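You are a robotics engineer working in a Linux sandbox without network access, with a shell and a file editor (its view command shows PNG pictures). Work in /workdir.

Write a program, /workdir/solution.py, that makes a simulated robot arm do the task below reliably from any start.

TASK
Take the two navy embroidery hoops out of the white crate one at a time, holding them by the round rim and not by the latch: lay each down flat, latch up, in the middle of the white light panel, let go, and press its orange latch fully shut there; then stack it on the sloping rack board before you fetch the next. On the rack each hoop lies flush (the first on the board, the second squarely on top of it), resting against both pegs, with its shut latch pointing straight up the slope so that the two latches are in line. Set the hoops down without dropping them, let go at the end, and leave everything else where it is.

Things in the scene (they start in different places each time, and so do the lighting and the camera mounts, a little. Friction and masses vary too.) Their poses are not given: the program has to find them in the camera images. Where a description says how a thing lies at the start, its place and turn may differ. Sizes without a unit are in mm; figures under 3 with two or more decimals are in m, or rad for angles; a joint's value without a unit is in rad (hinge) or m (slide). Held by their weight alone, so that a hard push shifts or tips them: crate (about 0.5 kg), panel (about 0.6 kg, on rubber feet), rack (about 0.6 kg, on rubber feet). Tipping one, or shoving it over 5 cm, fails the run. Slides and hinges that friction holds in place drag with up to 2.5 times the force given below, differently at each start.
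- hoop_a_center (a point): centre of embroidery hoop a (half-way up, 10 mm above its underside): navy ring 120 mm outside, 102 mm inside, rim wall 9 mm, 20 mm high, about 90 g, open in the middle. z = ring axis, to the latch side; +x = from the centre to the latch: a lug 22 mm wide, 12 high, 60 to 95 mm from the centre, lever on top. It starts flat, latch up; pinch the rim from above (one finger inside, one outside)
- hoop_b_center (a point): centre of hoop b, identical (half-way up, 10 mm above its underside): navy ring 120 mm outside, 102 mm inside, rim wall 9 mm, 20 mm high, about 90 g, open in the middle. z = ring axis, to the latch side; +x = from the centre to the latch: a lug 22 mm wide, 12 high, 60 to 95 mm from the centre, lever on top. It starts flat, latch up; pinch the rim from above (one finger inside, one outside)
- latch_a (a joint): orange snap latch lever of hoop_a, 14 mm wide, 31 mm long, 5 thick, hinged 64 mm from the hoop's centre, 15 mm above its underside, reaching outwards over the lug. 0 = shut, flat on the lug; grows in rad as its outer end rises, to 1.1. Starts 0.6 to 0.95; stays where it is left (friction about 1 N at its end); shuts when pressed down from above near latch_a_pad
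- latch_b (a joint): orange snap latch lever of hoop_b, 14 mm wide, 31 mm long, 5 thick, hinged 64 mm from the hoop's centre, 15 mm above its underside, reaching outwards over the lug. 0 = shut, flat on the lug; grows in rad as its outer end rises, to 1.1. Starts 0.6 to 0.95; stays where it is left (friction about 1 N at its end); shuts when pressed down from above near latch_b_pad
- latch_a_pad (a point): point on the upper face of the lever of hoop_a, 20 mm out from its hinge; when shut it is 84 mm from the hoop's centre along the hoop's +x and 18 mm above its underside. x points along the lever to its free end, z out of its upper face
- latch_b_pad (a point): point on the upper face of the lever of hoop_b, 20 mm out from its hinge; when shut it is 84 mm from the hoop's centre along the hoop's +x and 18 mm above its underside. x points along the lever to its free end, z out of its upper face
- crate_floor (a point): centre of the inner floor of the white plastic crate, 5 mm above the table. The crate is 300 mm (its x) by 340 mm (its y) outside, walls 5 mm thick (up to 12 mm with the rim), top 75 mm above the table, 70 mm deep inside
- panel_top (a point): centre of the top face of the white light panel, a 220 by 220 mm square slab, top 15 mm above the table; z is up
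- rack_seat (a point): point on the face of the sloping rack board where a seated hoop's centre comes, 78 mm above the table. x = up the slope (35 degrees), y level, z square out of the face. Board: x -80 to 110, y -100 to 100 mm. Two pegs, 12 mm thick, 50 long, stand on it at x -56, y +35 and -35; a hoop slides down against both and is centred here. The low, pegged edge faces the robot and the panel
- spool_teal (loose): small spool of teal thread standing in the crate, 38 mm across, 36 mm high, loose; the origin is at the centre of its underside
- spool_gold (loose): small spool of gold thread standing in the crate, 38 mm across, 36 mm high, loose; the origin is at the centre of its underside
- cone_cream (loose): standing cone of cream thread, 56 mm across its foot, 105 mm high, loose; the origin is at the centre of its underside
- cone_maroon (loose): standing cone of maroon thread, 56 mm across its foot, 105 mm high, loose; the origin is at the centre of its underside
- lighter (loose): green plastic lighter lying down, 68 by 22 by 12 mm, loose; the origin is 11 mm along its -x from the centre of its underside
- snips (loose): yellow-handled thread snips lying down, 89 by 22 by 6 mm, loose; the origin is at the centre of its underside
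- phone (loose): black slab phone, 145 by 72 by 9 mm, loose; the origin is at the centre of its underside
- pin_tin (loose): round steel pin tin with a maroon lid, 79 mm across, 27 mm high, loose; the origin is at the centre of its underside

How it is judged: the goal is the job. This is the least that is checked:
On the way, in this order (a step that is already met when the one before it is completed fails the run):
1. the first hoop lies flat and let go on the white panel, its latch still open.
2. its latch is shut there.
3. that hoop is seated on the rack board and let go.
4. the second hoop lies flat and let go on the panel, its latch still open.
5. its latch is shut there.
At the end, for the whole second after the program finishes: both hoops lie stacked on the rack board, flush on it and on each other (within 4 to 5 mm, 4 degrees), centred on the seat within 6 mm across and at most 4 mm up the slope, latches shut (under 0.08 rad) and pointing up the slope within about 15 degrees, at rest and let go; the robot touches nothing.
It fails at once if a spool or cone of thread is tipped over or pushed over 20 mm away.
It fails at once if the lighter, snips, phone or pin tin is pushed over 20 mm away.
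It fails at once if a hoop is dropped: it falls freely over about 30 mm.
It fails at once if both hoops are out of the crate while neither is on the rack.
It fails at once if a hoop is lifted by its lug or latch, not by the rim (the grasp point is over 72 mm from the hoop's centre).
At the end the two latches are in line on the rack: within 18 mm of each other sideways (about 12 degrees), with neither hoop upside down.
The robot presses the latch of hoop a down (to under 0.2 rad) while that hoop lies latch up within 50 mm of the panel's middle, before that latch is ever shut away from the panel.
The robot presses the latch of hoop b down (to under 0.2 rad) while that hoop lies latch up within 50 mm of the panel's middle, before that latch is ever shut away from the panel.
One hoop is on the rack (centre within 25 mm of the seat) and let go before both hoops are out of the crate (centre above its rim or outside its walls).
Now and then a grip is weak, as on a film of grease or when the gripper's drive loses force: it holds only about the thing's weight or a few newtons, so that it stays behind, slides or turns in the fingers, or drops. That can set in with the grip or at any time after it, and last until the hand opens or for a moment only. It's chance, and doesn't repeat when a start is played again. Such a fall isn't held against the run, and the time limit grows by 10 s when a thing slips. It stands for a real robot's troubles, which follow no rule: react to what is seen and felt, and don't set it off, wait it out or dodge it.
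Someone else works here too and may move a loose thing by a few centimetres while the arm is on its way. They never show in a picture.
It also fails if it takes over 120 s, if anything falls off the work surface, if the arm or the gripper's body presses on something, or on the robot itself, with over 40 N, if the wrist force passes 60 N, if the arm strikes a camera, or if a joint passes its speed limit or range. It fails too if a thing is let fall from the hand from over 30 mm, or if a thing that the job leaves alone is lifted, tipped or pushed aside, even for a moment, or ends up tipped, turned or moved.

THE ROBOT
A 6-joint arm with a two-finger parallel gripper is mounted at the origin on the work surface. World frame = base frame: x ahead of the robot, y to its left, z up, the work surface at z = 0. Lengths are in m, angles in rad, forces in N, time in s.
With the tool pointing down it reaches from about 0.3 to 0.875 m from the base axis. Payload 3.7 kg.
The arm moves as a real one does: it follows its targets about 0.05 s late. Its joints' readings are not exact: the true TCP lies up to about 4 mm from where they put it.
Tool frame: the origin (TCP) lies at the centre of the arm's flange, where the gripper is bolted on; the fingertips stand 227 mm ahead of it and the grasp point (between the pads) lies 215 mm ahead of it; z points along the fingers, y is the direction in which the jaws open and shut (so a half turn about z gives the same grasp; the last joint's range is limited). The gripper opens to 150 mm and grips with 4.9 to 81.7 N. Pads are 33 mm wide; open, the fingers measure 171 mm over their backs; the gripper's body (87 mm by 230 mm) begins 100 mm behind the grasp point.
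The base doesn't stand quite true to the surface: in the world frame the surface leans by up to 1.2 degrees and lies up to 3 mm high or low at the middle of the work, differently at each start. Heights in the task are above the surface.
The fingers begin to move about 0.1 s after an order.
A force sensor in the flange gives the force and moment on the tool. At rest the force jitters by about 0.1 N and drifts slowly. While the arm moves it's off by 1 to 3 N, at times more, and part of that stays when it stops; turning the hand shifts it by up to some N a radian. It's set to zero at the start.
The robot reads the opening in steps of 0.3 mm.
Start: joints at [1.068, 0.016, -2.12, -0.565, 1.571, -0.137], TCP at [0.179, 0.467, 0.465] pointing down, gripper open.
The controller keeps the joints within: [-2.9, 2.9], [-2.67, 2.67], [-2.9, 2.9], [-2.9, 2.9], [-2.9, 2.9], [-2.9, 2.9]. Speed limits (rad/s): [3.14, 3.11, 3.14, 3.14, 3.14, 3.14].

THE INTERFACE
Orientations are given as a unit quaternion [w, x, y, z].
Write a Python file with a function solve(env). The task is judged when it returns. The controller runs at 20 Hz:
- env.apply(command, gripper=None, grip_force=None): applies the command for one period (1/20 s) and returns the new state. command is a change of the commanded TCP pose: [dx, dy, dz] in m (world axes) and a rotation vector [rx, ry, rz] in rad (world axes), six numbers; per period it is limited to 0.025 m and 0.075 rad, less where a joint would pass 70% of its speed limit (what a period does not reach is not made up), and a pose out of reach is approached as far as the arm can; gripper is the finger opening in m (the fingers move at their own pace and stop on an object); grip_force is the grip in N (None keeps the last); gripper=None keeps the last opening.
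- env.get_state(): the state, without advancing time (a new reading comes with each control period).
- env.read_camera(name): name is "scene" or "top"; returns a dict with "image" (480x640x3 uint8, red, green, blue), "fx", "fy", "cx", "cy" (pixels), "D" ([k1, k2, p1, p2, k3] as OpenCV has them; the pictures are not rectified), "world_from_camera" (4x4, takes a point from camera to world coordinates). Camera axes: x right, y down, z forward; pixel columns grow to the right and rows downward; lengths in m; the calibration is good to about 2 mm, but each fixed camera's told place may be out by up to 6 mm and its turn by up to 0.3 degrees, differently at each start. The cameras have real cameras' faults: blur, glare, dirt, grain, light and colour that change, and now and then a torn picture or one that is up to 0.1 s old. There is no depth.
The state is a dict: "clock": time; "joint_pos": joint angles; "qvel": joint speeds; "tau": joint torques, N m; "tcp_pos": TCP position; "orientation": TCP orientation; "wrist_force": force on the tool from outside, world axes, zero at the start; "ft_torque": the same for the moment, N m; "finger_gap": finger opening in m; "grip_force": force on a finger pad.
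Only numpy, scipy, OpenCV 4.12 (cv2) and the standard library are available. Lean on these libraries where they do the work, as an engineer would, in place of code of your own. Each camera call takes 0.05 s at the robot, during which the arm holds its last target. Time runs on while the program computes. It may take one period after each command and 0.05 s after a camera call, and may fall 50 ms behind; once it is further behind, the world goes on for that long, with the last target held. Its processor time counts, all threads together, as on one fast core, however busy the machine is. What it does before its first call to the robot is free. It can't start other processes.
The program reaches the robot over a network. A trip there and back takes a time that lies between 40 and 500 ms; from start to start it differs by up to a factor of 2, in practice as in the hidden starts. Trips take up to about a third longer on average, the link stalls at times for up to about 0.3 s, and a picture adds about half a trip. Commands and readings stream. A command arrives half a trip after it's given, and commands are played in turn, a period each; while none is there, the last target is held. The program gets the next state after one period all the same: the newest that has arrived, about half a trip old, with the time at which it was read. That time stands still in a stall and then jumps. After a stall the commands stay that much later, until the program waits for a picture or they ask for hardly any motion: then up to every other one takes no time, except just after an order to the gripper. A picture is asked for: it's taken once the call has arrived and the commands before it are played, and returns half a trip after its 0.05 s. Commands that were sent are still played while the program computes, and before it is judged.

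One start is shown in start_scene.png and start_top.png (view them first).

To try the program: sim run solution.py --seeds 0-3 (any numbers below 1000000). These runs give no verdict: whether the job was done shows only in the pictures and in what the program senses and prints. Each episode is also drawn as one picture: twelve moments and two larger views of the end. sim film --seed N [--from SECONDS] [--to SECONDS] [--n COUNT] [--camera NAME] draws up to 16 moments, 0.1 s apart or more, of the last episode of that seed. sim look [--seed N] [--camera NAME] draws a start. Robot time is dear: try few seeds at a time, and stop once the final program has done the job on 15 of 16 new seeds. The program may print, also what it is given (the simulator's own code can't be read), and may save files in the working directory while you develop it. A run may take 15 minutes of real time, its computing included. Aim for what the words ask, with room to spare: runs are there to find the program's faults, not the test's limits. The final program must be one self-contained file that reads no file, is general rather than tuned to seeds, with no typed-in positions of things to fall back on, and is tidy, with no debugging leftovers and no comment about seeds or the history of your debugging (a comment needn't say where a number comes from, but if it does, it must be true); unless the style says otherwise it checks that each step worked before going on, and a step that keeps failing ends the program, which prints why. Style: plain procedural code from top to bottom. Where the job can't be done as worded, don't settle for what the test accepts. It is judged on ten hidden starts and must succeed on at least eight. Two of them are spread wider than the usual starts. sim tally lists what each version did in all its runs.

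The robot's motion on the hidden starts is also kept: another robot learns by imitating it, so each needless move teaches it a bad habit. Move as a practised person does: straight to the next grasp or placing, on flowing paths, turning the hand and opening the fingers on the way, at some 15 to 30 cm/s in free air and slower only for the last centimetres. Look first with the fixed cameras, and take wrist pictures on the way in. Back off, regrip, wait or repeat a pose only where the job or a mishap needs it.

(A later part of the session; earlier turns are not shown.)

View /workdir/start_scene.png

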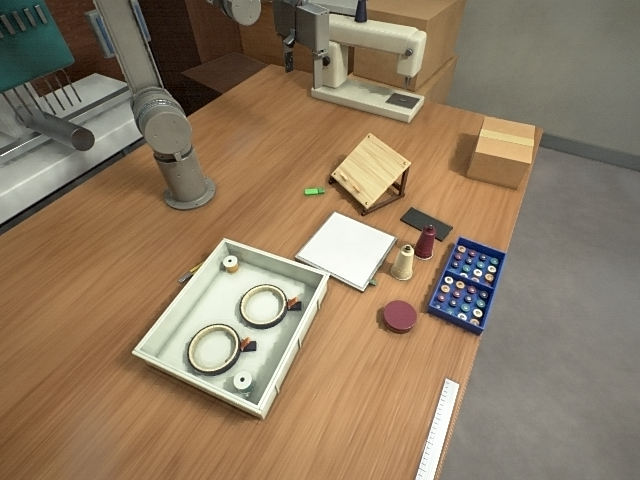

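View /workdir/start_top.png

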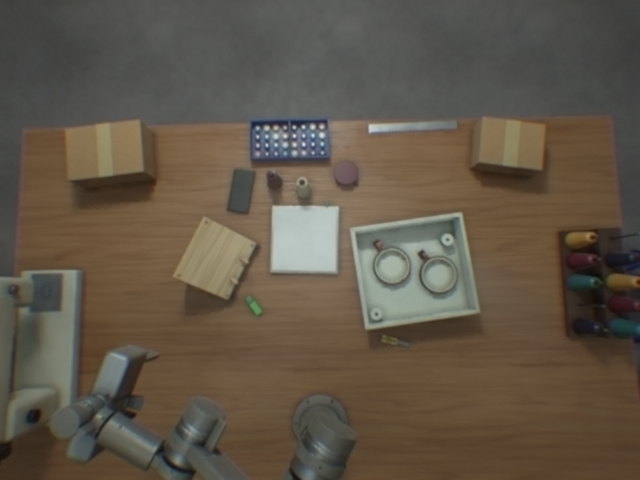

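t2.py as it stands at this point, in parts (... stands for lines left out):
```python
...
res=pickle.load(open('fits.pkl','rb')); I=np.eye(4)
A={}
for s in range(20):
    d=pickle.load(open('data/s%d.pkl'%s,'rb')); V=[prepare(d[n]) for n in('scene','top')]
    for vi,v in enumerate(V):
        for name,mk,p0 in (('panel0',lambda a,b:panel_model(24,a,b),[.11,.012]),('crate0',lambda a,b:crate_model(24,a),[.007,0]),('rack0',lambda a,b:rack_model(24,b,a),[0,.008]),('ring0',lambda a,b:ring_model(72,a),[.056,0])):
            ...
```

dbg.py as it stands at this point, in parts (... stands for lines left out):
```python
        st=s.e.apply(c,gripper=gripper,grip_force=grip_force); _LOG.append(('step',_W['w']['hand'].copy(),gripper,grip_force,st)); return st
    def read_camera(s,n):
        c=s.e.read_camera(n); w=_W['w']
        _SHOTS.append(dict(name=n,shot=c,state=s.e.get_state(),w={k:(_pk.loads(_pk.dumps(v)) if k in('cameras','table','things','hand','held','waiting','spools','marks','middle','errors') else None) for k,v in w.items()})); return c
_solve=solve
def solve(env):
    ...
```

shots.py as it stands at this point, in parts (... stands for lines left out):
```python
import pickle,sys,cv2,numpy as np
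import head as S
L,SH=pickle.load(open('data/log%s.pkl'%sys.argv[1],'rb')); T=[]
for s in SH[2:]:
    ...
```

```bash
cd /workdir; cat > src.py <<'E'
"""Take two embroidery hoops from the crate, shut their latches on the panel and stack them on the rack.

Things are found by fitting their outlines to the pictures of the two fixed cameras. The cameras' mounts and
the lean of the table are refined from those fits and from what the hand touches.

A pose is a 4x4 matrix. A hoop's frame is at the centre of its underside, with x towards the latch. The hand's
frame is between the fingertips, with z back along the fingers and y along the jaws. Paths are made of
vectors [x, y, z, tilt about x, tilt about y, yaw]. All that is known about the run is kept in the dict `w`.
A step that goes wrong raises RuntimeError; the hoop is then looked for and the job taken up from there.
"""
import cv2
import numpy as np
from scipy.optimize import approx_fprime, least_squares, minimize
from scipy.spatial.transform import Rotation

cv2.setNumThreads(1)

PERIOD = 0.05
FINGER_LENGTH, BODY_START = 0.227, 0.112     # from the fingertips to the flange and to the gripper's body
WRIST_RANGE = 2.7
HOOP_RADIUS, RIM_RADIUS, HOOP_HEIGHT, LATCH_TOP = 0.060, 0.0555, 0.020, 0.018
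FLOOR_HEIGHT, PANEL_HEIGHT, SEAT_HEIGHT = 0.005, 0.015, 0.078
SLOPE = np.radians(35)
CRUISE_HEIGHT = 0.135                        # a held hoop clears the thread cones
HOVER = 0.08                                 # the fingertips clear the crate's rim
FAST, BRISK, NEAR = 0.28, 0.21, 0.12
TURN_RATE, TILT_RATE, WRIST_RATE = 1.25, 0.7, 1.5
OPEN_GAP = 0.040
OPEN_HAND = dict(gripper=OPEN_GAP)
SHUT_HAND = dict(gripper=0.0, grip_force=40.0)
EASE_GRIP = dict(grip_force=7.0)             # lets the rim give way in the pads when it meets a surface
MAX_MISHAPS = 6

CAMERAS = ("scene", "top")
WHITE, YELLOW, ORANGE, LIGHT = range(4)      # the channels in which edges are sought
OPEN, SHUT, EITHER = (0.6, 0.95), (0.0,), (0.0, 0.5, 0.95)  # lever angles to look for
RING_SEEN, LATCH_SEEN, THING_SEEN = 0.6, 0.85, 0.85         # least scores that count as a sighting
HOOP_TOP = (0.0, 0.0, HOOP_HEIGHT)


# ---------------------------------------------------------------- geometry

def rot(vector):
    return cv2.Rodrigues(np.array(vector, float))[0]


def pose(position, rotation=np.eye(3)):
    T = np.eye(4)
    T[:3, :3], T[:3, 3] = rotation, position
    return T


def flat(x, y, yaw, z=0.0):
    return pose([x, y, z], rot([0, 0, yaw]))


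def transform(T, points):
    return np.asarray(points) @ T[:3, :3].T + T[:3, 3]


def relative(frame, T):
    return np.linalg.inv(frame) @ T


def wrap(angle):
    return (angle + np.pi) % (2 * np.pi) - np.pi


def to_pose(q):
    return pose(q[:3], rot([q[3], q[4], 0]) @ rot([0, 0, q[5]]))


def to_vector(T, near_yaw=0.0):
    axis = np.array([-T[1, 2], T[0, 2], 0.0])
    tilt = axis * np.arctan2(np.linalg.norm(axis), T[2, 2]) / max(np.linalg.norm(axis), 1e-9)
    x = rot(-tilt) @ T[:3, 0]
    return np.r_[T[:3, 3], tilt[:2], near_yaw + wrap(np.arctan2(x[1], x[0]) - near_yaw)]


def backed(q, distance):
    """The hand pose q drawn back along the fingers."""
    return np.r_[transform(to_pose(q), [0, 0, distance]), q[3:]]


def at_least(q, height):
    return np.r_[q[:2], max(q[2], height), q[3:]]


def grid_of(*axes):
    return np.stack(np.meshgrid(*axes, indexing="ij"), -1).reshape(-1, len(axes))


SEAT = pose([0, 0, SEAT_HEIGHT], rot([0, -SLOPE, 0]))


# ---------------------------------------------------------------- outline models

def rectangle(x0, x1, half_width, count):
    s = (np.arange(count) + 0.5) / count
    xs, ys, one = x0 + (x1 - x0) * s, half_width * (2 * s - 1), np.ones(count)
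    points = np.vstack([np.c_[xs, half_width * one], np.c_[xs, -half_width * one],
                        np.c_[x0 * one, ys], np.c_[x1 * one, ys]])
    return points, np.repeat([[0, 1], [0, -1], [-1, 0], [1, 0]], count, axis=0)


def circle(radius, count):
    angles = np.linspace(0, 2 * np.pi, count, endpoint=False)
    normals = np.c_[np.cos(angles), np.sin(angles)]
    return radius * normals, normals


def prism(shape, top, depth, channel, sign, frame=np.eye(4)):
    """Edge samples round a prism; sign is +1 if the channel is higher inside it than outside."""
    points, normals = shape
    count, R = len(points), frame[:3, :3]
    return dict(points=transform(frame, np.c_[points, np.full(count, top)]),
                normals=normals @ R[:, :2].T,
                tangents=np.c_[-normals[:, 1], normals[:, 0]] @ R[:, :2].T,
                drop=np.tile(-depth * R[:, 2], (count, 1)),
                channel=np.full(count, channel), sign=np.full(count, sign))


def join(*parts):
    return {key: np.concatenate([part[key] for part in parts]) for key in parts[0]}


def select(model, keep):
    return {key: value[keep] for key, value in model.items()}


def panel_model(count):
    return prism(rectangle(-0.11, 0.11, 0.11, count), PANEL_HEIGHT, 0.012, WHITE, 1)


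def crate_model(count):
    model = prism(rectangle(-0.157, 0.157, 0.177, count), 0.075, 0.075, WHITE, 1)
    return dict(model, drop=model["drop"] - 0.007 * model["normals"])  # the walls stand inside the rim


def rack_model(count):
    return prism(rectangle(-0.081, 0.111, 0.101, count), 0.0, 0.008, YELLOW, 1, SEAT)


def ring_model(count):
    """The cream lining inside the navy band, and the band against whatever lies behind it."""
    return join(prism(circle(RIM_RADIUS, count), HOOP_HEIGHT, 0.0, LIGHT, 1),
                prism(circle(HOOP_RADIUS, count), HOOP_HEIGHT, HOOP_HEIGHT, LIGHT, -1))


def latch_model(angle):
    """The orange lever and the free edges of the dark lug under it."""
    hinge = pose([0.064, 0, 0.015], rot([0, -angle, 0]))
    lug = prism(rectangle(0.066, 0.095, 0.011, 7), 0.012, 0.012, LIGHT, -1)
    return join(prism(rectangle(0.0, 0.031, 0.007, 6), 0.003, 0.005, ORANGE, 1, hinge),
                select(lug, lug["normals"][:, 0] > -0.5))


MODELS = dict(panel=panel_model, crate=crate_model, rack=rack_model)
MARK_HEIGHTS = dict(panel=PANEL_HEIGHT, crate=0.075, rack=SEAT_HEIGHT)
RING, COARSE_RING = ring_model(72), ring_model(24)
SPOOL = join(prism(circle(0.005, 16), 0.036, 0.0, LIGHT, -1), prism(circle(0.019, 8), 0.036, 0.0, LIGHT, 1))


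# ---------------------------------------------------------------- fitting outlines to pictures

def look(w, name):
    """Take a picture and turn it into contrast-normalised gradients, one block of rows per channel."""
    shot = w["env"].read_camera(name)
    w["state"] = w["env"].get_state()
    r, g, b = cv2.split(cv2.GaussianBlur(shot["image"].astype(np.float32), (0, 0), 0.7) + 20)
    gradients = []
    for channel, noise in ((cv2.log(b / r), 0.004), (cv2.log(g / r), 0.003), (r - g, 0.5), (r + g + b, 2.0)):
        gx, gy = (cv2.Sobel(channel, cv2.CV_32F, *order, scale=1 / 8) for order in ((1, 0), (0, 1)))
        contrast = cv2.sqrt(cv2.blur(gx * gx + gy * gy, (15, 15)) + noise ** 2)
        gradients.append(cv2.merge([gx / contrast, gy / contrast]))
    camera = w["cameras"].setdefault(name, dict(
        told=shot["world_from_camera"], pose=shot["world_from_camera"], distortion=shot["D"],
        focal=np.array([shot["fx"], shot["fy"]]), centre=np.array([shot["cx"], shot["cy"]])))
    return dict(name=name, camera=camera, gradients=np.vstack(gradients), rows=len(r), hand=to_pose(w["hand"]))


def project(camera, points):
    p = (points - camera["pose"][:3, 3]) @ camera["pose"][:3, :3]
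    xy = p[..., :2] / p[..., 2:]
    r2 = xy[..., :1] ** 2 + xy[..., 1:] ** 2
    k1, k2 = camera["distortion"][:2]
    return xy * (1 + r2 * (k1 + r2 * k2)) * camera["focal"] + camera["centre"]


def gradient_at(view, pixels, channel):
    u = pixels[..., 0].astype(np.float32)
    v = (np.clip(pixels[..., 1], 0, view["rows"] - 1) + view["rows"] * channel).astype(np.float32)
    return cv2.remap(view["gradients"], np.atleast_2d(u), np.atleast_2d(v), cv2.INTER_CUBIC).reshape(u.shape + (2,))


def silhouette(camera, model, T):
    """The model's outline as the camera sees it: world points, pixels and the gradient directions expected there."""
    to_eye = (camera["pose"][:3, 3] - T[:3, 3]) @ T[:3, :3] - model["points"]
    facing = (to_eye * model["normals"]).sum(1) > 0
    above = (to_eye * model["drop"]).sum(1) <= 0
    local = model["points"] + model["drop"] * (facing == above)[:, None]
    points = transform(T, np.stack([local, local + 0.001 * model["tangents"]]))
    pixels, ahead = project(camera, points)
    du, dv = (ahead - pixels).T
    return points[0], pixels, np.c_[dv, -du] * (np.where(above, 1, -1) * model["sign"] / np.hypot(du, dv))[:, None]


def in_sight(camera, hand, points):
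    """Which points the gripper's body, its side bracket and its fingers leave visible to the camera."""
    local, eye = ((p - hand[:3, 3]) @ hand[:3, :3] for p in (points, camera["pose"][:3, 3]))
    visible = np.ones(len(points), bool)
    for low, high in (((-0.044, -0.115, BODY_START), (0.044, 0.115, FINGER_LENGTH)),
                      ((-0.095, -0.022, 0.125), (0.0, 0.022, 0.17)),
                      ((-0.017, -0.022, 0.0), (0.017, 0.022, BODY_START))):
        a, b = (low - local) / (eye - local), (high - local) / (eye - local)
        visible &= np.maximum(np.minimum(a, b).max(1), 0) > np.maximum(a, b).min(1)
    return visible


def score(view, model, T):
    """How well the picture shows the model at T: about 0 for nothing, over 1 for a clear match."""
    _, pixels, directions = silhouette(view["camera"], model, T)
    return float((gradient_at(view, pixels, model["channel"]) * directions).sum()) / len(pixels)


def search(views, model, base, reach, step, attitudes=(np.eye(4),)):
    """Score the model in each attitude at each place within `reach` (x, y) on the plane `base`.

    Returns the scores (attitude by place), averaged over the views, and the places.
    """
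    nx, ny = (2 * round(r / step) + 1 for r in reach)
    pad = int(np.linalg.norm(model["points"], axis=1).max() / step) + 3
    xs, ys = (step * (np.arange(-pad, n + pad) - n // 2) for n in (nx, ny))
    plane = transform(base, grid_of(xs, ys, [0.0])).reshape(len(xs), len(ys), 3)
    scores = np.zeros((len(attitudes), nx, ny), np.float32)
    for view in views:
        levels = {}
        for layer, attitude in zip(scores, attitudes):
            points, _, directions = silhouette(view["camera"], model, base @ attitude)
            cells = np.rint(transform(np.linalg.inv(base), points) / step).astype(int)
            total = np.zeros_like(layer)
            for (i, j, k), (du, dv), channel in zip(cells, directions, model["channel"]):
                if (k, channel) not in levels:
                    pixels = project(view["camera"], plane + k * step * base[:3, 2])
                    levels[k, channel] = cv2.split(np.clip(gradient_at(view, pixels, channel), -1.5, 1.5))
                gu, gv = (g[pad + i:pad + i + nx, pad + j:pad + j + ny] for g in levels[k, channel])
                total += cv2.addWeighted(gu, du, gv, dv, 0)
            # Dilating lets the views disagree by a cell.
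            layer += (0.9 * cv2.dilate(total, np.ones((3, 3))) + 0.1 * total) / (len(cells) * len(views))
    return dict(scores=scores.reshape(len(attitudes), -1), places=plane[pad:-pad, pad:-pad].reshape(-1, 3),
                base=base, attitudes=attitudes)


def best_of(found):
    attitude, place = np.unravel_index(found["scores"].argmax(), found["scores"].shape)
    return pose(found["places"][place], found["base"][:3, :3]) @ found["attitudes"][attitude]


def rule_out(found, point, radius):
    found["scores"][:, np.linalg.norm(found["places"][:, :2] - point[:2], axis=1) < radius] = -1


def turns(start, stop, step):
    return [flat(0, 0, yaw) for yaw in np.radians(np.arange(start, stop, step))]


def climb(objective, start, steps):
    """Maximise locally; returns the parameters and the value."""
    start, steps, n = np.array(start, float), np.array(steps), len(start)
    simplex = np.vstack([np.zeros(n), np.eye(n)]) - 1 / (n + 1)
    fit = minimize(lambda d: -objective(start + d * steps), np.zeros(n), method="Nelder-Mead",
                   options=dict(initial_simplex=simplex, xatol=0.05, fatol=1, maxfev=60 * n))
    return start + fit.x * steps, -fit.fun


def fit_outline(view, model, T, reach):
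    """Slide the model in its own plane, up to about `reach`, to where it matches best; all but a ring may turn."""
    free = 2 if model is RING else 3
    visible = in_sight(view["camera"], view["hand"], silhouette(view["camera"], model, T)[0])
    if visible.mean() > 0.25:
        model = select(model, visible)

    def moved(d):
        return T @ flat(d[0], d[1], d[2] if free == 3 else 0.0)

    def objective(d):
        return score(view, model, moved(d))

    offsets = np.linspace(-reach, reach, 2 * round(reach / 0.004) + 1)
    start = max(grid_of(offsets, offsets, [0.0]), key=objective)
    d, value = climb(objective, start[:free], (0.003, 0.003, 0.04)[:free])
    return moved(d), value


def fit_latch(views, T, reach, angles):
    """Turn the hoop by up to `reach` to where the latch shows, with its lever within the span of `angles`.

    Returns the pose, the lever's angle and the score.
    """
    def objective(turn, model):
        return np.mean([score(view, model, T @ flat(0, 0, turn)) for view in views])

    def limited(angle):
        return float(np.clip(angle, min(angles), max(angles)))

    models = {angle: latch_model(angle) for angle in angles}
    start = max(grid_of(np.linspace(-reach, reach, 2 * round(reach / 0.07) + 1), angles),
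                key=lambda c: objective(c[0], models[c[1]]))
    (turn, angle), value = climb(lambda c: objective(c[0], latch_model(limited(c[1]))), start, (0.04, 0.2))
    return T @ flat(0, 0, turn), limited(angle), value


def fit_hoop(view, T, reach, turn, angles):
    """Find a hoop within `reach` of the pose T, in the same plane; returns its pose and its lever's angle.

    The pose is None if no ring shows. If no latch shows, the hoop keeps its turn and the angle is None.
    """
    if reach > 0.012:
        T = best_of(search([view], COARSE_RING, T, (reach, reach), 0.004))
    T, ring_score = fit_outline(view, RING, T, min(reach, 0.008))
    note("ring", ring_score)  # DEV
    if ring_score < RING_SEEN:
        return None, None
    turned, angle, latch_score = fit_latch([view], T, turn, angles)
    note("  latch", latch_score, angle, to_vector(relative(T, turned))[5] * 57.3)  # DEV
    return (turned, angle) if latch_score > LATCH_SEEN else (T, None)


def see_hoop(w, T, reach, turn, angles, complaint):
    """Picture and fit a hoop, twice if the first picture is spoilt; returns the view, the pose and the lever's angle."""
    for _ in range(2):
        view = look(w, "scene")
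        hoop, angle = fit_hoop(view, T, reach, turn, angles)
        if hoop is not None:
            return view, hoop, angle
    raise RuntimeError(complaint)


# ---------------------------------------------------------------- calibration

def add_mark(w, point, height):
    """A landmark near `point`, at `height` over the table (None if that is unknown)."""
    at = transform(np.linalg.inv(w["table"]), point)
    mark = dict(at=np.r_[at[:2], at[2] if height is None else height], lies=height is not None, seen={},
                felt=np.zeros(3), weights=np.zeros((3, 3)))
    w["marks"].append(mark)
    return mark


def add_sighting(mark, view, point, pixel_error):
    mark["seen"][view["name"]] = project(view["camera"], point), pixel_error


def add_touch(mark, T, errors):
    """The hand has felt the landmark at the origin of T, with these errors along T's axes."""
    mark["felt"], mark["weights"] = T[:3, 3], (T[:3, :3] / errors).T


def calibrate(w):
    """Adjust the cameras' mounts, the table's plane and the landmarks to agree with all that was seen and felt.

    Returns the largest misfit, as a multiple of its expected error.
    """
    marks = w["marks"]
    start, felt, weights = (np.array([mark[key] for mark in marks]) for key in ("at", "felt", "weights"))
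    freedom = np.array([[0.1, 0.1, 0.0 if mark["lies"] else 0.1] for mark in marks])
    priors = np.r_[np.tile(np.repeat([0.003, 0.0025], 3), 2), 0.003, 0.009, 0.009]
    sightings = {name: [np.array(column) for column in zip(*((i, *mark["seen"][name])
                        for i, mark in enumerate(marks) if name in mark["seen"]))] for name in CAMERAS}

    def adopt(x):
        errors = x[:15] * priors
        for name, (shift, turn) in zip(CAMERAS, errors[:12].reshape(2, 2, 3)):
            camera = w["cameras"][name]
            camera["pose"] = camera["told"] @ pose(shift, rot(turn))
        w["table"] = pose(w["middle"] + [0, 0, errors[12]], rot([*errors[13:], 0])) @ pose(-w["middle"])
        return start + x[15:].reshape(-1, 3) * freedom

    def residuals(x):
        on_table = adopt(x)
        points = transform(w["table"], on_table)
        misfits = [np.einsum("nij,nj->ni", weights, points - felt).ravel()]
        for name, columns in sightings.items():
            if columns:
                index, pixels, errors = columns
                misfits.append(((project(w["cameras"][name], points[index]) - pixels) / errors[:, None]).ravel())
        misfit = np.concatenate(misfits)
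        return np.r_[x, misfit / (1 + (misfit / 2.5) ** 2) ** 0.25]  # outliers count for less

    fit = least_squares(residuals, np.zeros(15 + start.size), lambda x: approx_fprime(x, residuals, 1e-5),
                        method="lm", ftol=1e-3)
    for mark, at in zip(marks, adopt(fit.x)):
        mark["at"] = at
    note("calib", fit.x[12:15] * [3, .51, .51], np.abs(fit.fun).max())  # DEV
    return np.abs(fit.fun).max()


def calibrate_on_hoop(w, view, seen, hand, held, height):
    """Use a hoop that is, or just was, in the hand as a landmark; returns where it is after the calibration.

    The pads fix its place along the jaws, but only roughly across them.
    """
    top = hand @ pose(transform(held, HOOP_TOP))
    mark = add_mark(w, top[:3, 3], None if height is None else height + HOOP_HEIGHT)
    add_sighting(mark, view, transform(seen, HOOP_TOP), 0.3)
    add_touch(mark, top, (0.005, 0.001, 0.001 if height is None else 1.0))
    calibrate(w)
    return pose(transform(w["table"], mark["at"]), seen[:3, :3]) @ pose([0, 0, -HOOP_HEIGHT])


def feel_height(w, point, height, error):
    """The hand has felt that `point` is `height` over the table."""
    add_touch(add_mark(w, point, height), pose(point), (0.001, 0.001, error))


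def laid_at(w, T, height):
    """The pose T, set level at `height` over the table."""
    x, y, _, _, _, yaw = to_vector(relative(w["table"], T))
    return w["table"] @ flat(x, y, yaw, height)


def place_of(w, name):
    mark, yaw = w["things"][name]
    return w["table"] @ flat(*mark["at"][:2], yaw)


def seat_of(w, level):
    return place_of(w, "rack") @ SEAT @ pose([0, 0, level * HOOP_HEIGHT])


def rack_yaw(w):
    return w["things"]["rack"][1]


# ---------------------------------------------------------------- finding things

def sight_thing(w, views, name, T, reach):
    """Fit the crate, the panel or the rack near the pose T and make it a landmark."""
    centre, yaw = [0, 0, MARK_HEIGHTS[name]], to_vector(T)[5]
    fits = [(view, *fit_outline(view, MODELS[name](24), T, reach)) for view in views]
    fits = [(view, fitted) for view, fitted, value in fits if value > THING_SEEN]
    if not fits:
        raise RuntimeError(f"the {name} is not to be seen")
    mark = add_mark(w, transform(T, centre), centre[2])
    for view, fitted in fits:
        add_sighting(mark, view, transform(fitted, centre), 1.5 if name == "crate" else 0.5)
    w["things"][name] = mark, np.mean([to_vector(fitted, yaw)[5] for _, fitted in fits])


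def survey(w):
    """Find everything, and calibrate the cameras against each other."""
    views = [look(w, name) for name in CAMERAS]
    w["marks"] = []
    area, reach = pose([0.54, 0, 0]), (0.34, 0.72)  # the table within the arm's reach
    found = search(views, crate_model(6), w["table"] @ area, reach, 0.006, turns(-90, 90, 3))
    sight_thing(w, views, "crate", best_of(found), 0.012)
    found = search(views, panel_model(6), w["table"] @ area, reach, 0.006, turns(-45, 45, 5))
    rule_out(found, place_of(w, "crate")[:3, 3], 0.23)
    sight_thing(w, views, "panel", best_of(found), 0.012)
    w["middle"] = place_of(w, "panel")[:3, 3] * [1, 1, 0]

    floor = pose([0, 0, FLOOR_HEIGHT])
    found = search(views, COARSE_RING, place_of(w, "crate") @ floor, (0.1, 0.12), 0.004)
    rings = []
    for _ in range(2):
        T = best_of(found)
        rule_out(found, T[:3, 3], 0.1)
        rings.append(add_mark(w, transform(T, HOOP_TOP), FLOOR_HEIGHT + HOOP_HEIGHT))
        for view in views:
            fitted, value = fit_outline(view, RING, T, 0.008)
            if value > RING_SEEN:
                add_sighting(rings[-1], view, transform(fitted, HOOP_TOP), 0.3)
        if not rings[-1]["seen"]:
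            raise RuntimeError("two hoops are not to be seen in the crate")
    calibrate(w)

    found = search(views, rack_model(6), w["table"] @ area, reach, 0.006, turns(-120, 121, 5))
    for name in ("crate", "panel"):
        rule_out(found, place_of(w, name)[:3, 3], 0.18)
    for scores, attitude in zip(found["scores"], found["attitudes"]):  # it slopes up away from robot and panel
        scores[(found["places"] - w["middle"] / 2) @ attitude[:3, 0] < 0] = -1
    sight_thing(w, views, "rack", best_of(found), 0.008)
    misfit = calibrate(w)

    crate = place_of(w, "crate")
    hoops = [fit_latch(views, w["table"] @ flat(*mark["at"][:2], 0, FLOOR_HEIGHT), np.pi, OPEN)[0] for mark in rings]
    hoops.sort(key=lambda T: np.linalg.norm(T[:3, 3] - w["middle"]))
    w["waiting"] = [relative(crate, hoop) for hoop in hoops]
    found = search(views, SPOOL, crate @ floor, (0.135, 0.155), 0.002)
    for hoop in hoops:
        rule_out(found, hoop[:3, 3], 0.075)
        rule_out(found, transform(hoop, [0.08, 0, 0]), 0.028)
    w["spools"] = []
    for _ in range(2):
        spool = best_of(found)
        rule_out(found, spool[:3, 3], 0.036)
        w["spools"].append(relative(crate, spool))
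    return misfit


def shifted(w, view, name):
    """The new pose of the crate, the panel or the rack if the view shows it to have been moved, else None."""
    before, model = place_of(w, name), MODELS[name](24)
    found = search([view], MODELS[name](6), before, (0.06, 0.06), 0.005, turns(-16, 17, 4))
    now, value = fit_outline(view, model, best_of(found), 0.004)
    change = to_vector(relative(before, now))
    note("refresh", name, change[[0, 1, 5]] * [1e3, 1e3, 57], value)  # DEV
    if value < THING_SEEN or (np.linalg.norm(change[:2]) < 0.007 and abs(change[5]) < 0.05):
        return None
    return now if value > score(view, model, before) + 0.3 else None


def refresh(w, view, *names):
    """Follow whichever of these things has been moved, once a second picture bears it out."""
    for name in names:
        if shifted(w, view, name) is not None:
            view = look(w, "scene")
            now = shifted(w, view, name)
            if now is not None:
                print(f"the {name} has been moved")
                sight_thing(w, [view], name, now, 0.0)
                calibrate(w)


def is_seated(w, view, level):
    """Whether a hoop shows at this level of the rack, against the pegs and with its latch up the slope."""
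    seat = seat_of(w, level)
    hoop, _ = fit_hoop(view, seat, 0.008, 0.5, SHUT)
    if hoop is None:
        return False
    up, across, _, _, _, yaw = to_vector(relative(seat, hoop))
    note("stack", level, up * 1e3, across * 1e3, yaw * 57.3)  # DEV
    return abs(up) < 0.0045 and abs(across) < 0.006 and abs(yaw) < 0.17


def find_stray(w, views, near):
    """Look for the hoop in any attitude within a hand's span or two of the point `near`."""
    base = laid_at(w, pose(near), 0.0)
    attitudes = []
    for tilt in np.radians(np.arange(0, 61, 10)):
        for direction in circle(1.0, max(1, round(32 * np.sin(tilt))))[0]:
            for rest in (0.002, 0.012, 0.024, 0.038, 0.05, 0.064):
                attitudes.append(pose([0, 0, rest + HOOP_RADIUS * np.sin(tilt)], rot([*(tilt * direction), 0])))
    found = search(views, COARSE_RING, base, (0.26, 0.26), 0.005, attitudes)
    known = [place_of(w, "crate") @ hoop for hoop in w["waiting"]] + [seat_of(w, 0)] * w["stacked"]

    def objective(q):
        return np.mean([score(view, RING, to_pose(np.r_[q, 0])) for view in views])

    candidates = []
    for _ in range(4):
        T = best_of(found)
        rule_out(found, T[:3, 3], 0.015)
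        q, value = climb(objective, to_vector(T)[:5], (0.004, 0.004, 0.005, 0.1, 0.1))
        note("candidate", q * [1e3, 1e3, 1e3, 57, 57], value)  # DEV
        if all(np.linalg.norm(q[:3] - other[:3, 3]) > 0.013 for other in known):
            candidates.append((value, to_pose(np.r_[q, 0])))
    value, T = max(candidates, key=lambda candidate: candidate[0], default=(0.0, None))
    if value < RING_SEEN:
        raise RuntimeError("the hoop is nowhere to be seen")
    hoop, _, upright = fit_latch(views, T, np.pi, EITHER)
    overturned = fit_latch(views, T @ pose(HOOP_TOP, rot([np.pi, 0, 0])), np.pi, EITHER)[2]
    note("stray", to_vector(hoop) * [1e3, 1e3, 1e3, 57, 57, 57], upright, overturned)  # DEV
    if overturned > upright:
        raise RuntimeError("the hoop lies upside down")
    return hoop


# ---------------------------------------------------------------- motion

def measured_hand(w):
    state = w["state"]
    R = Rotation.from_quat(np.roll(state["orientation"], -1)).as_matrix()
    T = pose(state["tcp_pos"] + FINGER_LENGTH * R[:, 2], R * [1, -1, -1])
    return to_vector(T, state["joint_pos"][0] - state["joint_pos"][5])


def wrist_angle(q):
    """About where the last joint stands for this hand pose; 0.068 is the wrist's sideways offset."""
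    return np.arctan2(q[1], q[0]) - 0.068 / np.hypot(q[0], q[1]) - q[5]


def step(w, q, order=None):
    """Command the hand pose q, and perhaps the gripper, for one period."""
    before, after = to_pose(w["hand"]), to_pose(q)
    shift = transform(after, [0, 0, FINGER_LENGTH]) - transform(before, [0, 0, FINGER_LENGTH])
    turn = Rotation.from_matrix(after[:3, :3] @ before[:3, :3].T).as_rotvec()
    clock = w["state"]["clock"]
    w["state"] = w["env"].apply(np.r_[shift, turn], **(order or {}))
    w["hand"] = q
    w["sent"].append(q)
    w["grip"] = (order or {}).get("grip_force", w["grip"])
    w["fresh"] = w["state"]["clock"] > clock
    if w["fresh"]:
        w["readings"].append(w["state"])
        # The lag is the age, in periods, of the command that the reading matches while the hand moves briskly.
        sent = np.array(w["sent"][:-20:-1])[:, :3]
        age = np.linalg.norm(sent - measured_hand(w)[:3], axis=1).argmin()
        if 0 < age < len(sent) - 1 and np.linalg.norm(sent[age + 1] - sent[age - 1]) > 0.006:
            w["lag"] += 0.4 * (age - w["lag"])


def hold(w, periods, order=None):
    for i in range(periods):
        step(w, w["hand"], None if i else order)


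def force_rise(w):
    """The wrist force less its level over the last half second or so, which takes out the sensor's drift."""
    return w["state"]["wrist_force"] - np.median([s["wrist_force"] for s in w["readings"][-14:]], axis=0)


def check_hold(w):
    """Raise if the held hoop has slipped, or if the grip has gone weak while it can still be put straight back."""
    if w["held"] is None or w["held_gap"] is None:
        return
    if abs(w["state"]["finger_gap"] - w["held_gap"]) > 0.004:
        raise RuntimeError("the hoop slipped in the fingers")
    if above_pickup(w) and max(s["grip_force"] for s in w["readings"][-2:]) < 0.3 * w["grip"]:
        raise RuntimeError("the grip has gone weak")


def above_pickup(w):
    return np.linalg.norm(relative(to_pose(w["pickup"]), to_pose(w["hand"]))[:2, 3]) < 0.01


def move(w, *legs):
    """Go through the legs (hand pose, speed[, gripper order on setting out]) without stopping, rounding the corners.

    With a hoop in the hand it is the hoop's centre that travels straight.
    """
    pivot = np.zeros(3) if w["held"] is None else w["held"][:3, 3]
    corners = np.array([np.r_[transform(to_pose(q), pivot), q[3:]] for q in [w["hand"]] + [leg[0] for leg in legs]])
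    times = [0.0]
    for a, b, leg in zip(corners, corners[1:], legs):
        times.append(times[-1] + max(np.linalg.norm((b - a)[:3]) / leg[1], np.linalg.norm((b - a)[3:5]) / TILT_RATE,
                                     abs(b[5] - a[5]) / TURN_RATE, abs(wrist_angle(b) - wrist_angle(a)) / WRIST_RATE,
                                     0.01))
    window = np.hanning(11)[1:-1]
    ticks = np.arange(2 - len(window), int(times[-1] / PERIOD) + len(window) + 1) * PERIOD
    path = np.array([np.convolve(np.interp(ticks, times, c), window / window.sum(), "valid") for c in corners.T]).T
    orders = {round(t / PERIOD): leg[2] for t, leg in zip(times, legs) if len(leg) > 2}
    for i, q in enumerate(path):
        step(w, np.r_[transform(to_pose(q), -pivot), q[3:]], orders.get(i))
        check_hold(w)
        if i > w["lag"] + 8 and np.linalg.norm(force_rise(w)) > 22:
            step(w, w["hand"] + np.r_[np.clip(measured_hand(w) - w["hand"], -0.012, 0.012)[:3], 0, 0, 0])
            raise RuntimeError("the hand ran into something")


def feel(w, distance, overshoot, force):
    """Creep along the fingers until the force rises, then unload; returns the hand's pose at contact.

    The arm is stiff and the readings are late, so the pace is set by the overshoot that the contact can bear,
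    and the hand waits while no reading comes.
    """
    axis = to_pose(w["hand"])[:3, 2]
    end = w["hand"][:3] @ axis - distance
    while w["hand"][:3] @ axis > end:
        step(w, backed(w["hand"], -overshoot / w["lag"] if w["fresh"] else 0.0))
        check_hold(w)
        if force_rise(w) @ axis > force:
            touched = measured_hand(w)
            step(w, backed(w["hand"], (touched - w["hand"])[:3] @ axis))
            return touched
    raise RuntimeError("the hand met no resistance where it should have")


def travel(w, q, order):
    """Finish leaving the last place, and fly over everything on the table to the hand pose q."""
    legs, w["leaving"] = w["leaving"], []
    lead = (legs[-1][0] if legs else w["hand"])[:2] - q[:2]
    if np.linalg.norm(lead) > 0.08:
        entry = np.r_[q[:2] + 0.05 * lead / np.linalg.norm(lead), max(q[2], CRUISE_HEIGHT - 0.01), q[3:]]
        move(w, *legs, (entry, FAST, order), (q, FAST))
    else:
        move(w, *legs, (q, BRISK, order))


# ---------------------------------------------------------------- choosing a grasp

def grasp_pose(hoop, bearing, side, depth):
    """The hand astride the rim at `bearing` from the latch, its fingertips `depth` over the hoop's underside."""
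    return hoop @ flat(0, 0, bearing) @ flat(RIM_RADIUS, 0, side * np.pi / 2, depth)


HAND_POINTS = np.vstack([
    grid_of([-0.0165, 0, 0.0165], np.outer([-1, 1], [OPEN_GAP / 2, OPEN_GAP / 2 + 0.011]).ravel(),
            np.arange(0, BODY_START, 0.015)),
    grid_of([-0.044, 0, 0.044], np.linspace(-0.115, 0.115, 13), [BODY_START, BODY_START + 0.04])])


def hand_room(w, hand):
    """How far the open hand stays from the table, the crate, the rack and what lies in and on them."""
    points = transform(hand, HAND_POINTS)

    def local(T):
        return transform(np.linalg.inv(T), points).T

    def post(T, radius, height):
        x, y, z = local(T)
        return np.maximum(np.hypot(x, y) - radius, z - height).min()

    crate, seat = place_of(w, "crate"), seat_of(w, 0)
    x, y, z = local(crate)
    room = [np.maximum(abs(np.maximum(abs(x) - 0.149, abs(y) - 0.169)) - 0.004, z - 0.075).min(), z.min() + 0.012]
    x, y, z = local(seat)
    room.append(np.maximum(np.maximum(abs(x - 0.015) - 0.095, abs(y) - 0.1), z + 0.012).min())
    room += [post(seat @ pose([-0.056, y, 0]), 0.006, 0.05) for y in (-0.035, 0.035)]
    room += [post(crate @ spool, 0.019, 0.036) for spool in w["spools"]]
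    for hoop in w["waiting"]:
        room += [post(crate @ hoop, HOOP_RADIUS, HOOP_HEIGHT), post(crate @ hoop @ pose([0.082, 0, 0]), 0.017, 0.042)]
    return min(room)


def plan_grasp(w, hoop, depth):
    """Choose a grasp that has room, leaves the hoop in sight and needs little turning of the hand.

    Returns the hand's pose and the yaw at which it will lay the hoop on the panel, latch towards the rack's top.
    """
    panel = place_of(w, "panel")[:2, 3]
    turn = wrap(rack_yaw(w) - to_vector(hoop)[5])
    outline = transform(hoop, np.vstack([np.c_[circle(HOOP_RADIUS, 12)[0], np.full(12, HOOP_HEIGHT)],
                                         grid_of([0.07, 0.095], [-0.012, 0, 0.012], [HOOP_HEIGHT])]))
    options = []
    for bearing in np.radians(np.arange(45, 316, 11.25)):
        room = hand_room(w, grasp_pose(hoop, bearing, 1, depth))
        for side in (-1, 1):
            q = to_vector(grasp_pose(hoop, bearing, side, depth))
            q[5] += wrist_angle(q) - wrap(wrist_angle(q))
            hidden = 1 - in_sight(w["cameras"]["scene"], to_pose(backed(q, HOVER)), outline).mean()
            reach = np.hypot(*backed(q, FINGER_LENGTH)[:2])
            cost = 300 * max(0.0, 0.016 - room) + 50 * max(0.0, reach - 0.82, 0.33 - reach) + 2.5 * hidden
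            for t in turn + 2 * np.pi * np.arange(-1, 2):
                yaw = q[5] + t
                if max(abs(wrist_angle(q)), abs(wrist_angle(np.r_[panel, 0, 0, 0, yaw]))) < WRIST_RANGE:
                    turning = 0.3 * abs(q[5] - w["hand"][5]) + 0.5 * abs(t) + abs(yaw - rack_yaw(w))
                    options.append((cost + turning, room, q, yaw, bearing))
    _, room, q, yaw, bearing = min(options, key=lambda option: option[0])
    note("plan", np.degrees([bearing, q[5], yaw]), room)  # DEV
    if room < 0.003:
        raise RuntimeError("there is no room for the fingers at the hoop's rim")
    return q, yaw


# ---------------------------------------------------------------- the job

def take_hold(w, hoop):
    """With the fingers shut, check that the rim is between them, and note how the hoop sits in the hand."""
    gap = w["state"]["finger_gap"]
    note("gap", gap * 1e3, w["state"]["grip_force"])  # DEV
    if not 0.006 < gap < 0.018:
        raise RuntimeError(f"the fingers closed to {gap * 1000:.0f} mm, which is not the rim")
    w["pickup"] = measured_hand(w)
    x, y, z, _, _, yaw = to_vector(relative(to_pose(w["pickup"]), hoop))
    w["held"], w["held_gap"] = flat(x, np.sign(y) * (RIM_RADIUS - (gap - 0.008) / 2), yaw, z), gap


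def let_go(w):
    w["held"] = None
    hold(w, 4, OPEN_HAND)


def hand_for(w, hoop, near_yaw):
    """The hand pose that puts the held hoop at `hoop`."""
    return to_vector(hoop @ np.linalg.inv(w["held"]), near_yaw)


def fetch(w):
    """Grasp the hoop where it lies; returns the hand's yaw for laying it on the panel."""
    depth = 0.006 if w["heights_felt"] else 0.009
    q, yaw = plan_grasp(w, w["hoop"], depth)
    travel(w, backed(q, HOVER), OPEN_HAND)
    for _ in range(3):
        view, hoop, _ = see_hoop(w, w["hoop"], 0.055, np.pi, EITHER, "the hoop is not where it was")
        refresh(w, view, *MODELS)
        if w["stacked"] and not (is_seated(w, view, 0) or is_seated(w, look(w, "scene"), 0)):
            raise RuntimeError("the first hoop is not seated on the rack")
        crate = place_of(w, "crate")
        for i, other in enumerate(w["waiting"]):
            seen, _ = fit_hoop(view, crate @ other, 0.05, 0.5, OPEN)
            if seen is not None:
                w["waiting"][i] = relative(crate, seen)
        change = to_vector(relative(w["hoop"], hoop))
        note("moved", change * [1e3, 1e3, 1e3, 57, 57, 57])  # DEV
        q = to_vector(hoop @ relative(w["hoop"], to_pose(q)), q[5])
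        w["hoop"] = hoop
        if np.linalg.norm(change[:2]) < 0.008 and abs(change[5]) < 0.2:
            break
        print("the hoop has been moved")
        q, yaw = plan_grasp(w, hoop, depth)
        move(w, (backed(q, HOVER), BRISK))
    move(w, (backed(q, 0.035), BRISK), (q, NEAR))
    hold(w, 6, SHUT_HAND)
    for _ in range(30):
        hold(w, 1)
        before, gap = (s["finger_gap"] for s in w["readings"][-2:])
        if gap < OPEN_GAP - 0.01 and abs(gap - before) < 0.0005:
            break
    take_hold(w, w["hoop"])
    return yaw


def lay_on_panel(w, yaw):
    """Carry the held hoop to the middle of the panel, set it down and let go; returns the hand's pose at contact."""
    q = hand_for(w, laid_at(w, pose(place_of(w, "panel")[:3, 3]), PANEL_HEIGHT) @ flat(0, 0, rack_yaw(w)), yaw)
    margin = 0.003 if w["heights_felt"] else 0.005
    clear = backed(w["hand"], 0.07 if above_pickup(w) else 0.0)
    move(w, (clear, BRISK), (at_least(clear, CRUISE_HEIGHT), BRISK), (at_least(q, CRUISE_HEIGHT), FAST),
         (backed(q, 0.035), BRISK), (backed(q, margin), NEAR, EASE_GRIP))
    touched = feel(w, 0.02, 0.002, 3.5)
    note("panel touch", (touched - q)[2] * 1e3, w["lag"])  # DEV
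    w["laid"] = dict(hand=to_pose(touched), held=w["held"], pickup=w["pickup"], source=w["hoop"])
    w["hoop"] = laid_at(w, to_pose(touched) @ w["held"], PANEL_HEIGHT)
    let_go(w)
    w["leaving"] = [(backed(w["hand"], 0.045), BRISK)]


def on_panel(w):
    """Whether the hoop lies flat on the panel, near enough its middle for the lug to be supported."""
    x, y, z, tilt_x, tilt_y, _ = to_vector(relative(place_of(w, "panel"), w["hoop"]))
    return np.hypot(x, y) < 0.022 and abs(z - PANEL_HEIGHT) < 0.006 and np.hypot(tilt_x, tilt_y) < 0.12


def shut_latch(w):
    """Press the lever down along its arc with the shut fingertips."""
    yaw = (w["hand"][5] + regrasp_pose(w)[5]) / 2

    def over_latch(radius, height):
        q = to_vector(w["hoop"] @ pose([radius, 0, height]))
        return np.r_[q[:5], yaw]

    travel(w, over_latch(0.074, 0.072), SHUT_HAND)
    view, hoop, angle = see_hoop(w, w["hoop"], 0.012, 0.6, EITHER, "the hoop does not lie flat on the panel")
    note("panel look", to_vector(relative(w["hoop"], hoop)) * [1e3, 1e3, 1e3, 57, 57, 57])  # DEV
    laid, w["laid"] = w["laid"], None
    if laid:
        hoop = calibrate_on_hoop(w, view, hoop, laid["hand"], laid["held"], PANEL_HEIGHT)
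    w["hoop"] = laid_at(w, hoop, PANEL_HEIGHT)
    refresh(w, view, "panel")
    if not on_panel(w):
        raise RuntimeError("the hoop is not in the middle of the panel")

    margin = 0.0025 if w["heights_felt"] else 0.0065
    shut = over_latch(0.088, LATCH_TOP)
    move(w, (over_latch(0.077, 0.048), NEAR), (over_latch(0.081, 0.037), 0.06), (over_latch(0.086, 0.028), 0.05),
         (backed(shut, margin), 0.04))
    touched = feel(w, margin + 0.008, 0.0011, 4.5)
    note("press", (touched - shut)[2] * 1e3, w["lag"])  # DEV
    w["leaving"] = [(backed(w["hand"], 0.022), 0.15, OPEN_HAND)]
    if touched[2] - shut[2] > margin + 0.003:
        raise RuntimeError("the lever stopped short")
    w["pressed"] = True

    # The shut lever gives the panel's height; with the set-down, that gives the height of the crate's floor.
    if not w["heights_felt"]:
        feel_height(w, touched[:3], PANEL_HEIGHT + LATCH_TOP, 0.0004)
        if laid and in_crate(w, laid["source"]):
            depth = laid["hand"][2, 3] - (touched[2] - LATCH_TOP)
            note("depth", depth * 1e3)  # DEV
            feel_height(w, laid["pickup"][:3] - [0, 0, depth], FLOOR_HEIGHT, 0.0008)
        w["heights_felt"] = True
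        w["pending"] = True
        calibrate(w)
        w["hoop"] = laid_at(w, w["hoop"], PANEL_HEIGHT)


def in_crate(w, hoop):
    """Whether the hoop lies flat on the crate's floor."""
    x, y, z, tilt_x, tilt_y, _ = to_vector(relative(place_of(w, "crate"), hoop))
    return abs(x) < 0.1 and abs(y) < 0.12 and abs(z - FLOOR_HEIGHT) < 0.006 and np.hypot(tilt_x, tilt_y) < 0.06


def regrasp_pose(w):
    """A quarter turn from the latch, so that the jaws are level on the rack, on the side away from the camera."""
    return to_vector(grasp_pose(w["hoop"], np.pi / 2, -1, 0.005), rack_yaw(w))


def regrasp(w):
    """Take the hoop by the rim again, and see how it sits in the hand and that its latch is shut."""
    q = regrasp_pose(w)
    legs, w["leaving"] = w["leaving"], []
    move(w, *legs, (backed(q, 0.04), BRISK, OPEN_HAND), (q, NEAR))
    hold(w, 8, SHUT_HAND)
    view, hoop, angle = see_hoop(w, w["hoop"], 0.008, 0.3, EITHER, "the hoop is not in the fingers")
    note("grip look", to_vector(relative(w["hoop"], hoop)) * [1e3, 1e3, 1e3, 57, 57, 57])  # DEV
    w["hoop"] = hoop
    if angle is not None and angle > 0.4:
        w["pressed"] = False
        raise RuntimeError("the latch is still open")
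    take_hold(w, hoop)


def stack(w):
    """Carry the held hoop to the rack, set it down just up the slope from the pegs and let it settle on them."""
    level = w["stacked"]

    def over_seat(up_slope, height):
        return hand_for(w, seat_of(w, 0) @ pose([up_slope, 0, height]), rack_yaw(w))

    above = over_seat(0.012, 0.072)
    move(w, (backed(w["hand"], 0.06), BRISK),
         (at_least(w["hand"] + 0.15 * (above - w["hand"]), CRUISE_HEIGHT), FAST), (above, FAST))
    hand = to_pose(measured_hand(w))
    view, hoop, _ = see_hoop(w, to_pose(w["hand"]) @ w["held"], 0.008, 0.5, SHUT, "the hoop has moved in the fingers")
    hand = to_pose(measured_hand(w))
    change = to_vector(relative(hand @ w["held"], hoop))
    note("rack look", change * [1e3, 1e3, 1e3, 57, 57, 57])  # DEV
    if np.linalg.norm(change[:2]) > 0.009:
        raise RuntimeError("the hoop has moved in the fingers")
    refresh(w, view, "rack")
    hoop = calibrate_on_hoop(w, view, hoop, hand, w["held"], None)
    w["held"][0, 3] = relative(hand, hoop)[0, 3]
    if abs(change[5]) > 0.12:
        w["held"] = w["held"] @ flat(0, 0, change[5])

    base, margin = level * HOOP_HEIGHT, 0.003 if w["things"]["rack"][0]["weights"].any() else 0.004
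    move(w, (over_seat(0.010, base + 0.03), 0.15), (over_seat(0.007, base + margin), NEAR, EASE_GRIP))
    touched = feel(w, 0.018, 0.0014, 3.0)
    w["hoop"] = to_pose(touched) @ w["held"]
    note("rack touch", to_vector(relative(seat_of(w, level), w["hoop"])) * [1e3, 1e3, 1e3, 57, 57, 57], w["lag"])  # DEV
    let_go(w)
    if level == 0:
        add_touch(w["things"]["rack"][0], w["hoop"], (1.0, 1.0, 0.0007))
        calibrate(w)
    w["leaving"] = [(backed(w["hand"], 0.07), BRISK)]


def do_job(w):
    """Work on from whatever state the job is in."""
    while w["stacked"] < 2:
        if w["hoop"] is None:
            w["hoop"], w["pressed"] = place_of(w, "crate") @ w["waiting"].pop(0), False
        if not on_panel(w) or abs(wrap(to_vector(w["hoop"])[5] - rack_yaw(w))) > 1.0:
            lay_on_panel(w, fetch(w))
        if not w["pressed"]:
            shut_latch(w)
        regrasp(w)
        stack(w)
        w["hoop"] = None
        w["stacked"] += 1
    travel(w, backed(w["hand"], 0.11), None)
    for _ in range(2):
        view = look(w, "scene")
        refresh(w, view, "rack")
        if is_seated(w, view, 1):
            return
    raise RuntimeError("the second hoop is not seated on the rack")


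# ---------------------------------------------------------------- mishaps

def stop(w):
    """Brake, wait until the readings have caught up, and take the hand's pose from them."""
    velocity = w["sent"][-1] - w["sent"][-2]
    for share in (0.7, 0.4, 0.15) if np.linalg.norm(force_rise(w)) < 8 else ():
        step(w, w["hand"] + share * velocity)
    hold(w, round(w["lag"]) + 2)
    w["hand"] = measured_hand(w)


def recover(w):
    """Put down what is still in the hand, and find the hoop again."""
    stop(w)
    w["leaving"], w["laid"], w["held_gap"] = [], None, None
    if w["held"] is not None and w["state"]["finger_gap"] > 0.005:
        if not above_pickup(w):
            lay_on_panel(w, rack_yaw(w) - to_vector(w["held"], rack_yaw(w) - w["hand"][5])[5])
            return
        move(w, (backed(w["pickup"], 0.02), NEAR, EASE_GRIP), (backed(w["pickup"], 0.001), 0.06))
    lost_at = to_pose(w["hand"])[:3, 3]
    let_go(w)

    # Most often the hoop is still where it was taken from.
    move(w, (backed(w["hand"], max(0.0, (CRUISE_HEIGHT - 0.04 - w["hand"][2]))), BRISK))
    view = look(w, "scene")
    refresh(w, view, *MODELS)
    if w["stacked"] and w["held"] is None and not is_seated(w, view, w["stacked"] - 1) and w["checking"]:
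        pass
    if w["hoop"] is not None:
        hoop, angle = fit_hoop(view, w["hoop"], 0.05, np.pi, EITHER)
        if angle is not None:
            w["hoop"] = hoop
            return

    # Otherwise swing aside, out of both cameras' way.
    bearing = np.arctan2(lost_at[1], lost_at[0]) + 0.9
    aside = np.r_[0.36 * np.cos(bearing), 0.36 * np.sin(bearing), 0.23, 0, 0, w["hand"][5]]
    aside[5] += wrist_angle(aside) - np.clip(wrist_angle(aside), -2, 2)
    move(w, (at_least(backed(w["hand"], 0.03), 0.18), BRISK), (aside, FAST))
    views = [look(w, name) for name in CAMERAS]
    w["hoop"] = find_stray(w, views, lost_at)


def solve(env):
    state = env.get_state()
    w = dict(env=env, state=state, readings=[state], fresh=True, lag=7.0, grip=0.0, leaving=[],
             cameras={}, things={}, table=np.eye(4), heights_felt=False,
             hoop=None, held=None, laid=None, pressed=False, stacked=0, checking=False)
    w["hand"] = measured_hand(w)
    w["sent"] = [w["hand"]] * 2
    expose(w)  # DEV
    survey(w)
    for mishaps in range(MAX_MISHAPS + 1):
        try:
            if mishaps:
                recover(w)
            do_job(w)
            print("done: both hoops are stacked on the rack with their latches shut")
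            return
        except RuntimeError as mishap:
            print(f"{w['state']['clock']:.1f} s: {mishap}")
    print("giving up: the job keeps going wrong")
E
sed -i "s/'middle','errors'/'middle','hoop','stacked'/" dbg.py
cat > try.sh <<'E'
#!/bin/bash
cat src.py dbg.py > dev.py
for s in "$@"; do sim run dev.py --seeds $s | tee data/out$s.txt; mv data/log.pkl data/log$s.pkl; done
E
sed -i 's/import head as S/import src as S/' shots.py tr.py
cat > t4.py <<'E'
import pickle,time,sys,numpy as np,cv2
import src as S
S.note=lambda *a:None
np.set_printoptions(precision=2,suppress=True,linewidth=200)
class Env:
    def __init__(s,d): s.d=d
    def read_camera(s,n): return s.d[n]
    def get_state(s): return {}
for s in range(20):
    d=pickle.load(open('data/s%d.pkl'%s,'rb'))
    w=dict(env=Env(d),cameras={},things={},table=np.eye(4),hand=np.array([.18,.47,.24,0,0,1.2]))
    t=time.process_time(); m=S.survey(w); t=time.process_time()-t
    V=[S.look(w,n) for n in S.CAMERAS]; cr=S.place_of(w,'crate'); H=[cr@h for h in w['waiting']]
    la=[S.fit_latch([v],h,0.3,S.OPEN) for h in H for v in V]
    P=[]
    for h in H:
        w['waiting'].pop(0); t1=time.process_time(); q,yaw=S.plan_grasp(w,h,.009); t1=time.process_time()-t1
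        P.append('%.0f>%.0f r%.0f'%(q[5]*57.3,(yaw-S.rack_yaw(w))*57.3,S.hand_room(w,S.to_pose(q))*1e3))
    hoop=S.laid_at(w,S.pose(S.place_of(w,'panel')[:3,3]),.015)@S.flat(0,0,S.rack_yaw(w)); w['hoop']=hoop
    vis=[S.in_sight(V[0]['camera'],S.to_pose(S.regrasp_pose(w)),S.silhouette(V[0]['camera'],M,hoop)[0]).mean() for M in (S.RING,S.latch_model(0))]
    print(s,'%.2f %.2f m%.1f'%(t,t1,m),[ '%.0f %.2f %.1f'%(S.to_vector(l[0])[5]*57.3,l[1],l[2]) for l in la],P,np.array(vis),np.array([x[:2,3] for x in w['spools']]).ravel())
E
OMP_NUM_THREADS=1 python3 t4.py
```

```text
0 0.49 0.01 m1.6 ['127 0.90 1.5', '127 0.72 1.3', '161 0.95 1.4', '161 0.60 1.3'] ['93>-34 r22', '105>-56 r26'] [0.71 0.67] [-0.11  0.13  0.09 -0.13]
1 0.48 0.01 m1.1 ['162 0.95 1.5', '162 0.76 1.3', '135 0.80 1.5', '135 0.60 1.4'] ['117>-45 r26', '113>-23 r26'] [0.79 1.  ] [ 0.08 -0.13 -0.12  0.12]
2 0.45 0.01 m1.4 ['-41 0.70 1.5', '-40 0.77 1.2', '-1 0.65 1.5', '-2 0.72 1.4'] ['-41>-0 r17', '-2>-0 r26'] [0.8 1. ] [ 0.08 -0.12 -0.11  0.14]
3 0.48 0.01 m1.5 ['149 0.95 1.1', '148 0.83 1.3', '-146 0.60 0.8', '-155 0.60 1.1'] ['115>-34 r26', '-154>0 r26'] [0.78 1.  ] [ 0.08 -0.13 -0.12  0.13]
4 0.48 0.01 m0.9 ['142 0.95 1.5', '141 0.60 1.5', '163 0.83 1.2', '163 0.60 1.2'] ['119>-23 r26', '107>-56 r26'] [0.75 1.  ] [ 0.09 -0.12 -0.11  0.14]
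5 0.45 0.01 m2.3 ['-97 0.60 1.4', '-97 0.67 1.3', '-107 0.91 1.6', '-107 0.91 1.3'] ['-85>11 r26', '-73>34 r26'] [0.75 1.  ] [ 0.08 -0.12 -0.12  0.13]
6 0.44 0.01 m1.0 ['41 0.80 1.5', '43 0.74 1.4', '20 0.60 1.5', '20 0.61 1.3'] ['65>23 r26', '20>0 r26'] [0.72 1.  ] [ 0.08 -0.12 -0.12  0.13]
7 0.46 0.01 m1.1 ['114 0.84 1.2', '113 0.84 1.1', '79 0.83 1.6', '79 0.93 1.4'] ['113>0 r18', '34>-45 r20'] [0.72 1.  ] [ 0.08 -0.13 -0.11  0.14]
8 0.49 0.01 m0.5 ['79 0.79 1.3', '80 0.81 1.3', '164 0.95 1.2', '165 0.80 1.1'] ['80>0 r26', '-196>-0 r26'] [0.78 1.  ] [ 0.08 -0.13 -0.12  0.13]
9 0.50 0.01 m0.9 ['19 0.60 1.5', '20 0.76 1.2', '49 0.88 1.6', '49 0.95 1.5'] ['53>34 r18', '49>0 r21'] [0.81 1.  ] [-0.12  0.14  0.07 -0.12]
10 0.46 0.01 m1.1 ['140 0.95 1.3', '140 0.76 1.3', '34 0.68 1.6', '34 0.83 1.4'] ['106>-34 r26', '34>0 r24'] [0.76 1.  ] [ 0.08 -0.12 -0.12  0.14]
11 0.48 0.01 m1.0 ['-139 0.60 1.5', '-139 0.82 1.4', '-33 0.91 1.4', '-32 0.95 1.2'] ['-139>-0 r26', '-21>11 r26'] [0.68 0.42] [-0.12  0.13  0.09 -0.13]
12 0.46 0.01 m1.2 ['140 0.89 1.3', '140 0.76 1.3', '20 0.76 1.5', '21 0.88 1.4'] ['118>-23 r26', '20>0 r26'] [0.72 1.  ] [-0.11  0.14  0.08 -0.13]
13 0.44 0.01 m0.6 ['53 0.68 1.4', '54 0.60 1.1', '-18 0.90 1.7', '-18 0.95 1.4'] ['76>23 r24', '-18>-0 r26'] [0.8 1. ] [-0.12  0.13  0.08 -0.13]
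14 0.52 0.01 m1.0 ['50 0.60 1.0', '50 0.67 0.9', '-79 0.60 1.6', '-78 0.95 1.3'] ['50>0 r23', '-33>45 r26'] [0.74 1.  ] [-0.12  0.13  0.08 -0.12]
15 0.51 0.01 m1.3 ['136 0.95 1.6', '135 0.95 1.4', '-179 0.79 1.4', '-178 0.72 1.4'] ['124>-11 r20', '102>-79 r26'] [0.77 1.  ] [-0.12  0.13  0.08 -0.12]
16 0.48 0.01 m1.1 ['166 0.81 1.4', '166 0.79 1.5', '12 0.83 1.5', '11 0.89 1.4'] ['132>-34 r16', '12>0 r26'] [0.84 1.  ] [-0.12  0.13  0.08 -0.12]
17 0.51 0.01 m2.1 ['155 0.95 1.5', '155 0.77 1.3', '106 0.81 1.8', '106 0.60 1.4'] ['20>-135 r23', '106>0 r17'] [0.8 1. ] [ 0.08 -0.12 -0.12  0.13]
18 0.48 0.01 m1.0 ['34 0.85 1.6', '34 0.72 1.5', '35 0.84 1.4', '34 0.84 1.5'] ['34>0 r23', '34>0 r26'] [0.76 1.  ] [ 0.09 -0.13 -0.11  0.13]
19 0.49 0.01 m1.0 ['122 0.95 1.3', '122 0.80 1.4', '81 0.76 1.4', '80 0.81 1.3'] ['122>0 r21', '35>-45 r20'] [0.76 1.  ] [-0.12  0.13  0.08 -0.13]
```

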